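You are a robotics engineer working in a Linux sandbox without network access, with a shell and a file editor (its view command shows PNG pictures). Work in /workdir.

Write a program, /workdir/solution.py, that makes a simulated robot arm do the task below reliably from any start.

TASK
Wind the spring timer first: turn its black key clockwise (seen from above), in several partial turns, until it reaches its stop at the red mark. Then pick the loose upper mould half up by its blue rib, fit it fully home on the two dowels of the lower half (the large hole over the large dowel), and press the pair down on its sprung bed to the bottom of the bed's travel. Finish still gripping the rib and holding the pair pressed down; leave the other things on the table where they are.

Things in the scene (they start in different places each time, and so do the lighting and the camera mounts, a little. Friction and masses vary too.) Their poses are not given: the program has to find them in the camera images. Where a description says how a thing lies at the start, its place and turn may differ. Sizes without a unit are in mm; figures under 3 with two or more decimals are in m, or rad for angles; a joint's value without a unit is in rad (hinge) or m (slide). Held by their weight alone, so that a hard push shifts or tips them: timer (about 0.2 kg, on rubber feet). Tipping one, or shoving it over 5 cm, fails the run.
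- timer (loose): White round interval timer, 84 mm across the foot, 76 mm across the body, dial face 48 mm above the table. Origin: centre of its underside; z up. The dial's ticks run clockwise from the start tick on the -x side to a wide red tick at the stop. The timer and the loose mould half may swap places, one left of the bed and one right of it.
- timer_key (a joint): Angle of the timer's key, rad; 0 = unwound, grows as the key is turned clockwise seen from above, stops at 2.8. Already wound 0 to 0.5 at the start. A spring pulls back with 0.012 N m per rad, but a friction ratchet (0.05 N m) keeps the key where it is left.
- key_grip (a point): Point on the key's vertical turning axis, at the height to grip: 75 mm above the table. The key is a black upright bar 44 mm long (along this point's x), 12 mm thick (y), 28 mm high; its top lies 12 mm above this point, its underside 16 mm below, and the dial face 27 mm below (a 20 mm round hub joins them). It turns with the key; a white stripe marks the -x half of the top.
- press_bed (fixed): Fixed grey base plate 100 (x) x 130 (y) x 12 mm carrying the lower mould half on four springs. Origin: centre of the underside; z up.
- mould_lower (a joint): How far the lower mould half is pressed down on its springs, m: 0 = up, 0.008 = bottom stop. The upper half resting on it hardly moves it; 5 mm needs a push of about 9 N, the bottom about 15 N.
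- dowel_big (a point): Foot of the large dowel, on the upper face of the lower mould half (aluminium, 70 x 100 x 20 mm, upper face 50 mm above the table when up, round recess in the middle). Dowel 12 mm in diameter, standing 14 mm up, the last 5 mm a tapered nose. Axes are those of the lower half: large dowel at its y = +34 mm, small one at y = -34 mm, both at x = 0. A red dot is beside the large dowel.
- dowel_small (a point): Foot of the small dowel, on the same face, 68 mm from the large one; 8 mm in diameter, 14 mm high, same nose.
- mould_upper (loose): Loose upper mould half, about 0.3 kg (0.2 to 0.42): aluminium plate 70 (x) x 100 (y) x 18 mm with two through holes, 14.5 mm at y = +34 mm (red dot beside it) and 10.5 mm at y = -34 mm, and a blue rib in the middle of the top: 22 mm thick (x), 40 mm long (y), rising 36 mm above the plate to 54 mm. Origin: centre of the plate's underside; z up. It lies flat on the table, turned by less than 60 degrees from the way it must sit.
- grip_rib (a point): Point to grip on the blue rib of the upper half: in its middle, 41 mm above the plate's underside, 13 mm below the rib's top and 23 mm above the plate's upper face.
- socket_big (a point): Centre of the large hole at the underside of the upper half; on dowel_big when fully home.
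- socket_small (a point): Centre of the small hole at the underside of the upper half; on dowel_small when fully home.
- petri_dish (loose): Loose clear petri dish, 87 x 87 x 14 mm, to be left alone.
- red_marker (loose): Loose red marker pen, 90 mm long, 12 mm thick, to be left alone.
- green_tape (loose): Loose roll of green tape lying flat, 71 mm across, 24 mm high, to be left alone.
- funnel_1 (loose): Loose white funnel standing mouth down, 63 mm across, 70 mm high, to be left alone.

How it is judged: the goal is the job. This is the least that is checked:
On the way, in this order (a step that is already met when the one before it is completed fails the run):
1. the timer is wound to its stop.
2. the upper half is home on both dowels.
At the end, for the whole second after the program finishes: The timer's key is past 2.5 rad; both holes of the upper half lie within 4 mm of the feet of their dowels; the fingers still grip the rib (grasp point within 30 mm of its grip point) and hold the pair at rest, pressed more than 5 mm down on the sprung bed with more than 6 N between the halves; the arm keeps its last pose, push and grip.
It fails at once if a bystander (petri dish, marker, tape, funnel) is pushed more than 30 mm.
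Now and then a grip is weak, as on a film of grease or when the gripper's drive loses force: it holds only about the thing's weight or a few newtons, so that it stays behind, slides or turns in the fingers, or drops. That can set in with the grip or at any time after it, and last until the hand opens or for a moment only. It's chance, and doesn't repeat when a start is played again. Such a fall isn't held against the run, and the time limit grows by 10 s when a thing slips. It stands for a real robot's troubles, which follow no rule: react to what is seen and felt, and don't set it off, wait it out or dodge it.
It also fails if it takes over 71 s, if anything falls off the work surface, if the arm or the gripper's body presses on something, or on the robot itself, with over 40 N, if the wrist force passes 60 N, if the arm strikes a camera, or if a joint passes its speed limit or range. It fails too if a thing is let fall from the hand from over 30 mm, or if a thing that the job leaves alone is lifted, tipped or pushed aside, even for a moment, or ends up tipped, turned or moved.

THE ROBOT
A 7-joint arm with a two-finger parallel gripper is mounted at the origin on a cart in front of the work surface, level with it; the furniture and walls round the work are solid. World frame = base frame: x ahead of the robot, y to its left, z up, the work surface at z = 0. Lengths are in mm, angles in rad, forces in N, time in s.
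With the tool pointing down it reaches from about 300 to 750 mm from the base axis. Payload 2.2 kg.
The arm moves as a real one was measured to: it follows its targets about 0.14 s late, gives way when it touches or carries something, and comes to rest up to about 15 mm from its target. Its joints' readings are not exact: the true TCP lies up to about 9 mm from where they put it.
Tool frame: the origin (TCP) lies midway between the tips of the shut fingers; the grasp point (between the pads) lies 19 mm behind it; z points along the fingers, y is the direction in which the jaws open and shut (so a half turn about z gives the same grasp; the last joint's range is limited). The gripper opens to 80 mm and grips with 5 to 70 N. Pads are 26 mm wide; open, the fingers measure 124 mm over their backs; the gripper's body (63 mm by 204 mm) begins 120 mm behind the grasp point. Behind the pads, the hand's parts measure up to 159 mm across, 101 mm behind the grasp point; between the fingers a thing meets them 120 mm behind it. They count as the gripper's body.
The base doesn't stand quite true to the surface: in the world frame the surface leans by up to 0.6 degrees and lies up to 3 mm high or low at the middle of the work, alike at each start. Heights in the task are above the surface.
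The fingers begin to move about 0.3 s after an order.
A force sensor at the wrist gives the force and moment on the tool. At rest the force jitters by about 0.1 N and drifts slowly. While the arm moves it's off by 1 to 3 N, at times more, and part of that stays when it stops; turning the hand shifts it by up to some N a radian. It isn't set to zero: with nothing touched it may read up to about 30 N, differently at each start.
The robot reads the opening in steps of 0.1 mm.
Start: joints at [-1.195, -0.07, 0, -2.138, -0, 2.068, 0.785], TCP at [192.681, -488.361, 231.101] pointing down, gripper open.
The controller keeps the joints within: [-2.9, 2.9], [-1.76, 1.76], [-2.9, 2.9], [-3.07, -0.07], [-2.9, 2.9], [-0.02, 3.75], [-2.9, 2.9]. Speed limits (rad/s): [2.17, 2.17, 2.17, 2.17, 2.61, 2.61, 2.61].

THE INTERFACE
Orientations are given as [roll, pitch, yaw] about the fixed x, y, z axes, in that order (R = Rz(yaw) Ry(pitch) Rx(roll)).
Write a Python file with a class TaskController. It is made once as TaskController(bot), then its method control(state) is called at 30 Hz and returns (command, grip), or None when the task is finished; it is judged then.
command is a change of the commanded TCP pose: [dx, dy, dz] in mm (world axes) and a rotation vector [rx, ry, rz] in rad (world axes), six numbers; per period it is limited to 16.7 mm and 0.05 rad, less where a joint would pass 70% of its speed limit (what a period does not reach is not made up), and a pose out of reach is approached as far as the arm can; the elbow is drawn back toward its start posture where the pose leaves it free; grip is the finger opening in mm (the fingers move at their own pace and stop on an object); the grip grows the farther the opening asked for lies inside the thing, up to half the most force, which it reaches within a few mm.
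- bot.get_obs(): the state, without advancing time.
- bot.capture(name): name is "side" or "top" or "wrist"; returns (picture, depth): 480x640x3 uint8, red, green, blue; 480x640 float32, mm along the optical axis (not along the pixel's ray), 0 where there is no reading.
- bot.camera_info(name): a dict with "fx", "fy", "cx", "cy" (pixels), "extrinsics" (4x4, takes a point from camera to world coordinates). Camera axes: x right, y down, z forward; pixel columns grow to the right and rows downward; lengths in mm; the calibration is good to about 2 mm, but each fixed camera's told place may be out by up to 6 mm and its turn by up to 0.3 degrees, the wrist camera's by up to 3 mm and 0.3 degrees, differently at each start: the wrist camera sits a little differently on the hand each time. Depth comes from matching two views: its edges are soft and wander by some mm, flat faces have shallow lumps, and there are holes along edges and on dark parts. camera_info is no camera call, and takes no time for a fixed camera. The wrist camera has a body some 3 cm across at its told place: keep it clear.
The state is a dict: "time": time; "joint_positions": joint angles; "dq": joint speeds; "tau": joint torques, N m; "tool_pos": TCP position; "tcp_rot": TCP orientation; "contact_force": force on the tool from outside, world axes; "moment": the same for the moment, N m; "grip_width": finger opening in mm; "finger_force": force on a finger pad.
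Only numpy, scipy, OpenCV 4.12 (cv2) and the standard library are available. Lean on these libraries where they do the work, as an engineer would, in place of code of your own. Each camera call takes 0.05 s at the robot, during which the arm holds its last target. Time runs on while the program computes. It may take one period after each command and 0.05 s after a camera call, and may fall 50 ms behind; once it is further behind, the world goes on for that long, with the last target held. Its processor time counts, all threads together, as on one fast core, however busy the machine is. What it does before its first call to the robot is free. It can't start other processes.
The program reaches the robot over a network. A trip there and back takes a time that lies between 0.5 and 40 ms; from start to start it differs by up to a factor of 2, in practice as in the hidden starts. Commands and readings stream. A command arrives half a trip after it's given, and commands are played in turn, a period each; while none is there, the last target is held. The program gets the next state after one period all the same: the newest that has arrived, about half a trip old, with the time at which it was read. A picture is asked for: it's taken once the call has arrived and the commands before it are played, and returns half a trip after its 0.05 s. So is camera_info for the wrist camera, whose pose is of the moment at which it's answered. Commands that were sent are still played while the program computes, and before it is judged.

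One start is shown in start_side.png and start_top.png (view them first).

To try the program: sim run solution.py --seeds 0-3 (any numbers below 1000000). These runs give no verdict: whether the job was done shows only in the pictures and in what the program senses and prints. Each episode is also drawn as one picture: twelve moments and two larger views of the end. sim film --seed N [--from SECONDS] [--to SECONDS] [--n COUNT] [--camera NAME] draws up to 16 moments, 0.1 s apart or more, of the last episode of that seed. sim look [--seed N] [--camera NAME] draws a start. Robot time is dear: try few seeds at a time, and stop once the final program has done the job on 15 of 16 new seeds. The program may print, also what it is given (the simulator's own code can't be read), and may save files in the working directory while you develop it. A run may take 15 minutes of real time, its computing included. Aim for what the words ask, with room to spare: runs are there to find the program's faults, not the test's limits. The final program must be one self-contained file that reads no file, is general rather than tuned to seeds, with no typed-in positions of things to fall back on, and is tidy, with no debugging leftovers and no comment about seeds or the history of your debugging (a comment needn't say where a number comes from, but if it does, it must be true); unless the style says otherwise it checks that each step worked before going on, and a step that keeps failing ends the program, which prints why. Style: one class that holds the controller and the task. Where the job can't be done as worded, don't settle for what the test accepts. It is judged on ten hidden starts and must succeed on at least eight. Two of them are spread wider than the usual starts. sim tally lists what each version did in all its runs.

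View /workdir/start_side.png

View /workdir/start_top.png

```bash
cd /workdir; ls -la; sim --help; sim run --help; python3 -V; nproc
```

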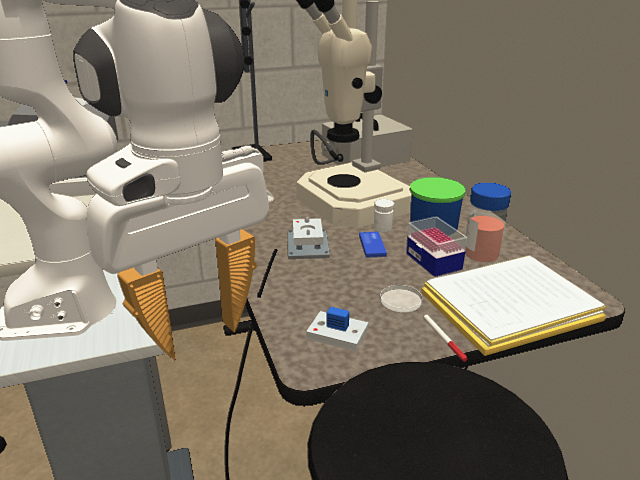

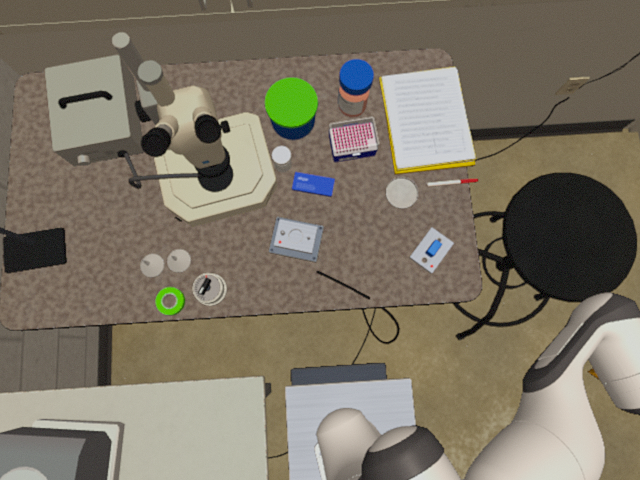

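```text
total 948
drwxr-xr-x  3 agent agent   4096 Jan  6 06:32 .
drwxr-xr-x 23 root  root    4096 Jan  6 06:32 ..
drwxr-xr-x  2 agent agent   4096 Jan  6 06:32 pics
-rw-r--r--  1 agent agent 464130 Jan  1  1970 start_side.png
-rw-r--r--  1 agent agent 489596 Jan  1  1970 start_top.png
usage: sim [-h] {run,look,film,tally} ...

positional arguments:
  {run,look,film,tally}

options:
  -h, --help            show this help message and exit
usage: sim run [-h] [--seeds SEEDS] [--film] program

positional arguments:
  program

options:
  -h, --help     show this help message and exit
  --seeds SEEDS
  --film
Python 3.13.15
4
```

```bash
cd /workdir; sim look --help; sim film --help; sim tally; ls pics; for s in 1 2 3 4 5 6; do sim look --seed $s --camera top; done; sim look --seed 1 --camera wrist; python3 -c "import matplotlib; print('mpl')"
```

```text
usage: sim look [-h] [--seed SEED] [--camera CAMERA]

options:
  -h, --help       show this help message and exit
  --seed SEED
  --camera CAMERA
usage: sim film [-h] [--seed SEED] [--from START] [--to STOP] [--n N]
                [--camera CAMERA]

options:
  -h, --help       show this help message and exit
  --seed SEED
  --from START
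  --to STOP
  --n N
  --camera CAMERA
no runs yet
picture: /workdir/pics/look_1.png
picture: /workdir/pics/look_2.png
picture: /workdir/pics/look_3.png
picture: /workdir/pics/look_4.png
picture: /workdir/pics/look_5.png
picture: /workdir/pics/look_6.png
picture: /workdir/pics/look_7.png
Traceback (most recent call last):
  File "<string>", line 1, in <module>
    import matplotlib; print('mpl')
    ^^^^^^^^^^^^^^^^^
ModuleNotFoundError: No module named 'matplotlib'
```

```bash
cd /workdir; python3 -c "
import cv2,numpy as np
I=[cv2.imread(f'pics/look_{i}.png') for i in range(1,8)]
print([i.shape for i in I])
cv2.imwrite('m.png',np.vstack([np.hstack(I[0:3]),np.hstack(I[3:6])]))"
```

View /workdir/m.png

View /workdir/pics/look_7.png

```text
[(480, 640, 3), (480, 640, 3), (480, 640, 3), (480, 640, 3), (480, 640, 3), (480, 640, 3), (480, 640, 3)]
```

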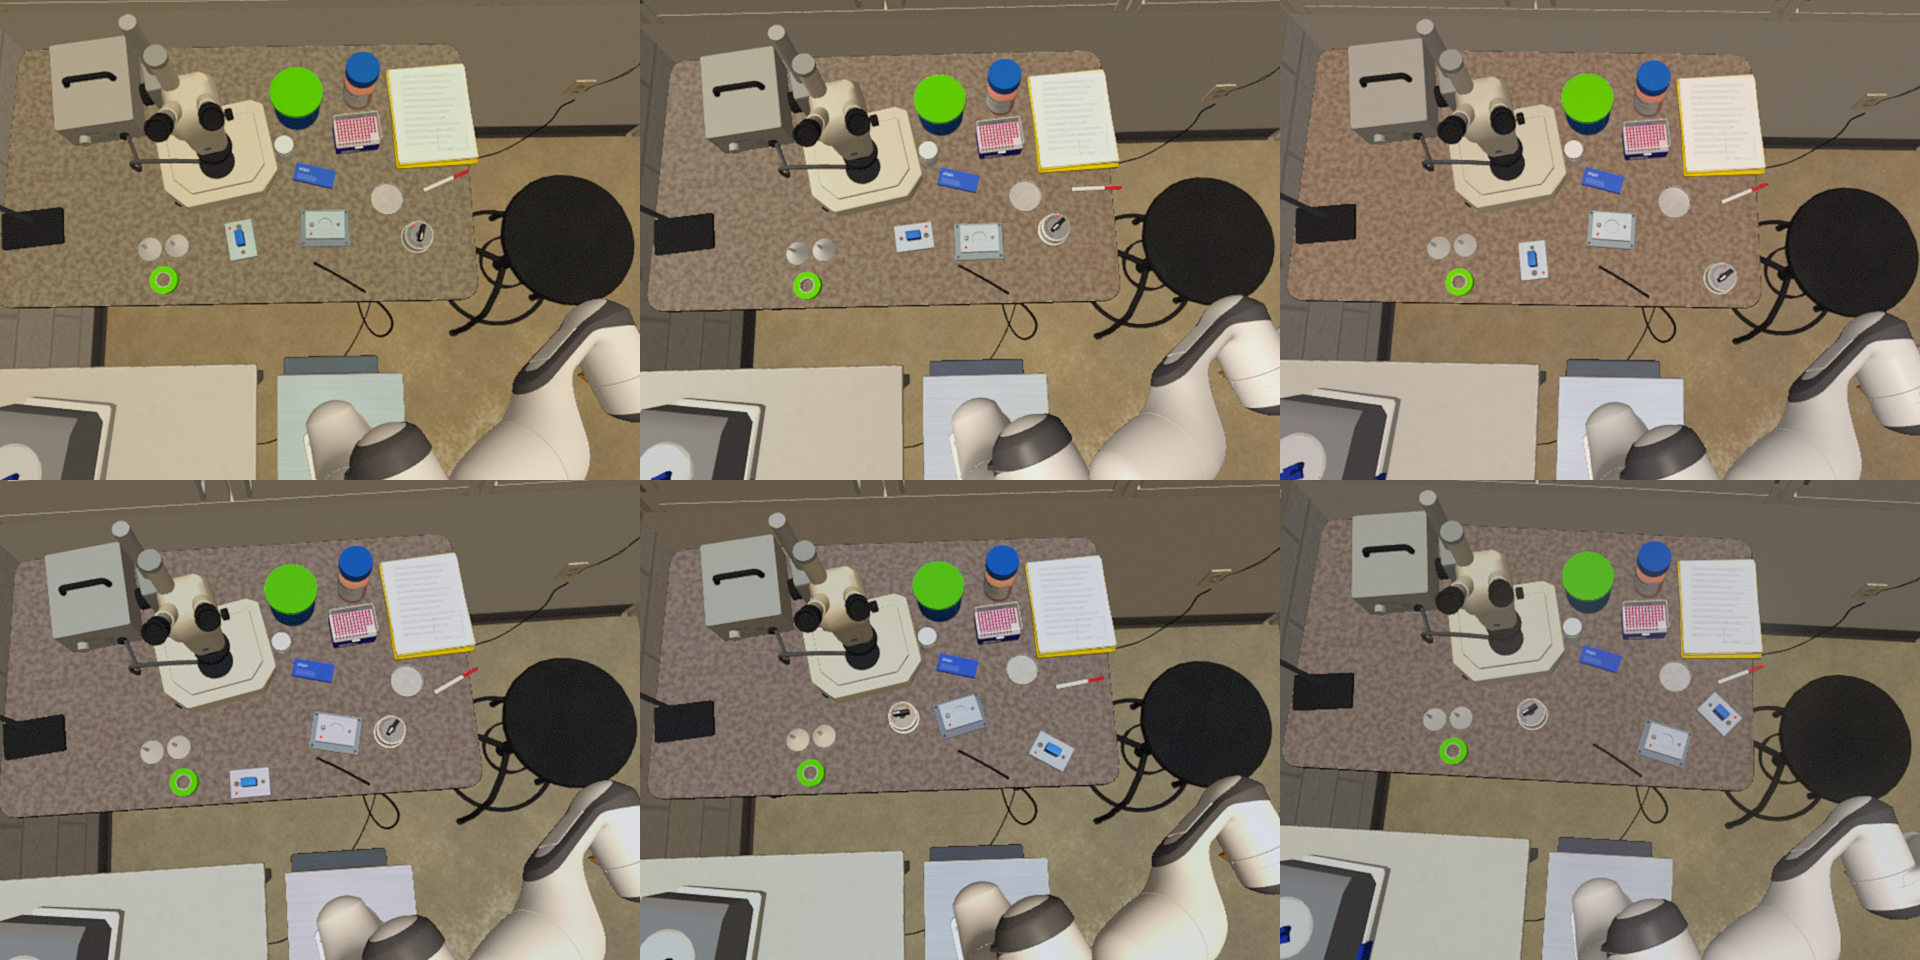

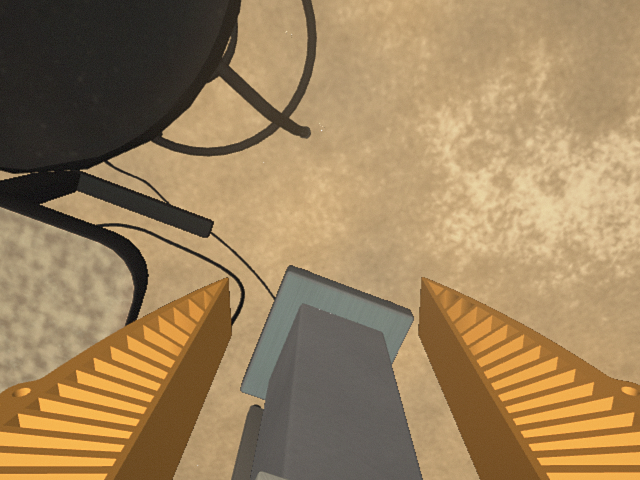

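```bash
cd /workdir; mkdir -p d; cat > probe0.py <<'E'
import numpy as np, pickle, time, os
class TaskController:
    def __init__(s,bot):
        s.bot=bot
    def control(s,st):
        o={'st':st}
        for c in ('top','side','wrist'):
            o[c]=(s.bot.capture(c),s.bot.camera_info(c))
        n=len([f for f in os.listdir('d') if f.startswith('p0')])
        pickle.dump(o,open(f'd/p0_{time.time_ns()}.pk','wb'))
        np.set_printoptions(precision=3,suppress=True)
        print(st); 
        for c in ('top','side','wrist'): print(c,o[c][1])
        return None
E
sim run probe0.py --seeds 1; ls d
```

```text
seed 1: ran (1.47 s)
  peaks (forces smoothed over 0.04 s; joint_speed as a share of its limit): {'wrist_N': 0.05, 'joint_speed': 0.0}
  printed:
    {'time': 0.0, 'joint_positions': array([-1.195, -0.071,  0.   , -2.138,  0.   ,  2.068,  0.785]), 'dq': array([-0.002, -0.   ,  0.003,  0.002,  0.002,  0.002,  0.001]), 'tau': array([ -0.313, -27.716,  -0.341,  22.664,   0.579,   2.402,   0.004]), 'tool_pos': array([ 192.688, -488.313,  231.274]), 'tcp_rot': array([ 3.142, -0.   , -1.195]), 'contact_force': array([ 0.593, -4.342, -1.897]), 'moment': array([ 0.012, -0.008,  0.006]), 'finger_force': 0.0, 'grip_width': 80.497}
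    top {'fx': 516.1068176013999, 'fy': 516.1068176013999, 'cx': 314.89541923491873, 'cy': 232.15109874033664, 'extrinsics': array([[  -0.019,   -0.979,    0.204,  232.153],
           [  -1.   ,    0.018,   -0.004,   69.22 ],
           [   0.001,   -0.204,   -0.979, 1348.485],
           [   0.   ,    0.   ,    0.   ,    1.   ]])}
    side {'fx': 557.7738030403003, 'fy': 557.7738030403003, 'cx': 316.7144161828116, 'cy': 233.31952263232571, 'extrinsics': array([[    0.95 ,    -0.151,     0.275,   154.526],
           [   -0.314,    -0.455,     0.834, -1048.093],
           [   -0.001,    -0.878,    -0.479,   685.465],
           [    0.   ,     0.   ,     0.   ,     1.   ]])}
    wrist {'fx': 468.5472103022354, 'fy': 468.5472103022354, 'cx': 323.6143092807861, 'cy': 239.4638052373384, 'extrinsics': array([[  -0.931,   -0.353,   -0.096,  223.125],
           [  -0.366,    0.898,    0.245, -560.568],
           [  -0.001,    0.263,   -0.965,  417.224],
           [   0.   ,    0.   ,    0.   ,    1.   ]])}
1 run
p0_1799217208395595329.pk
```

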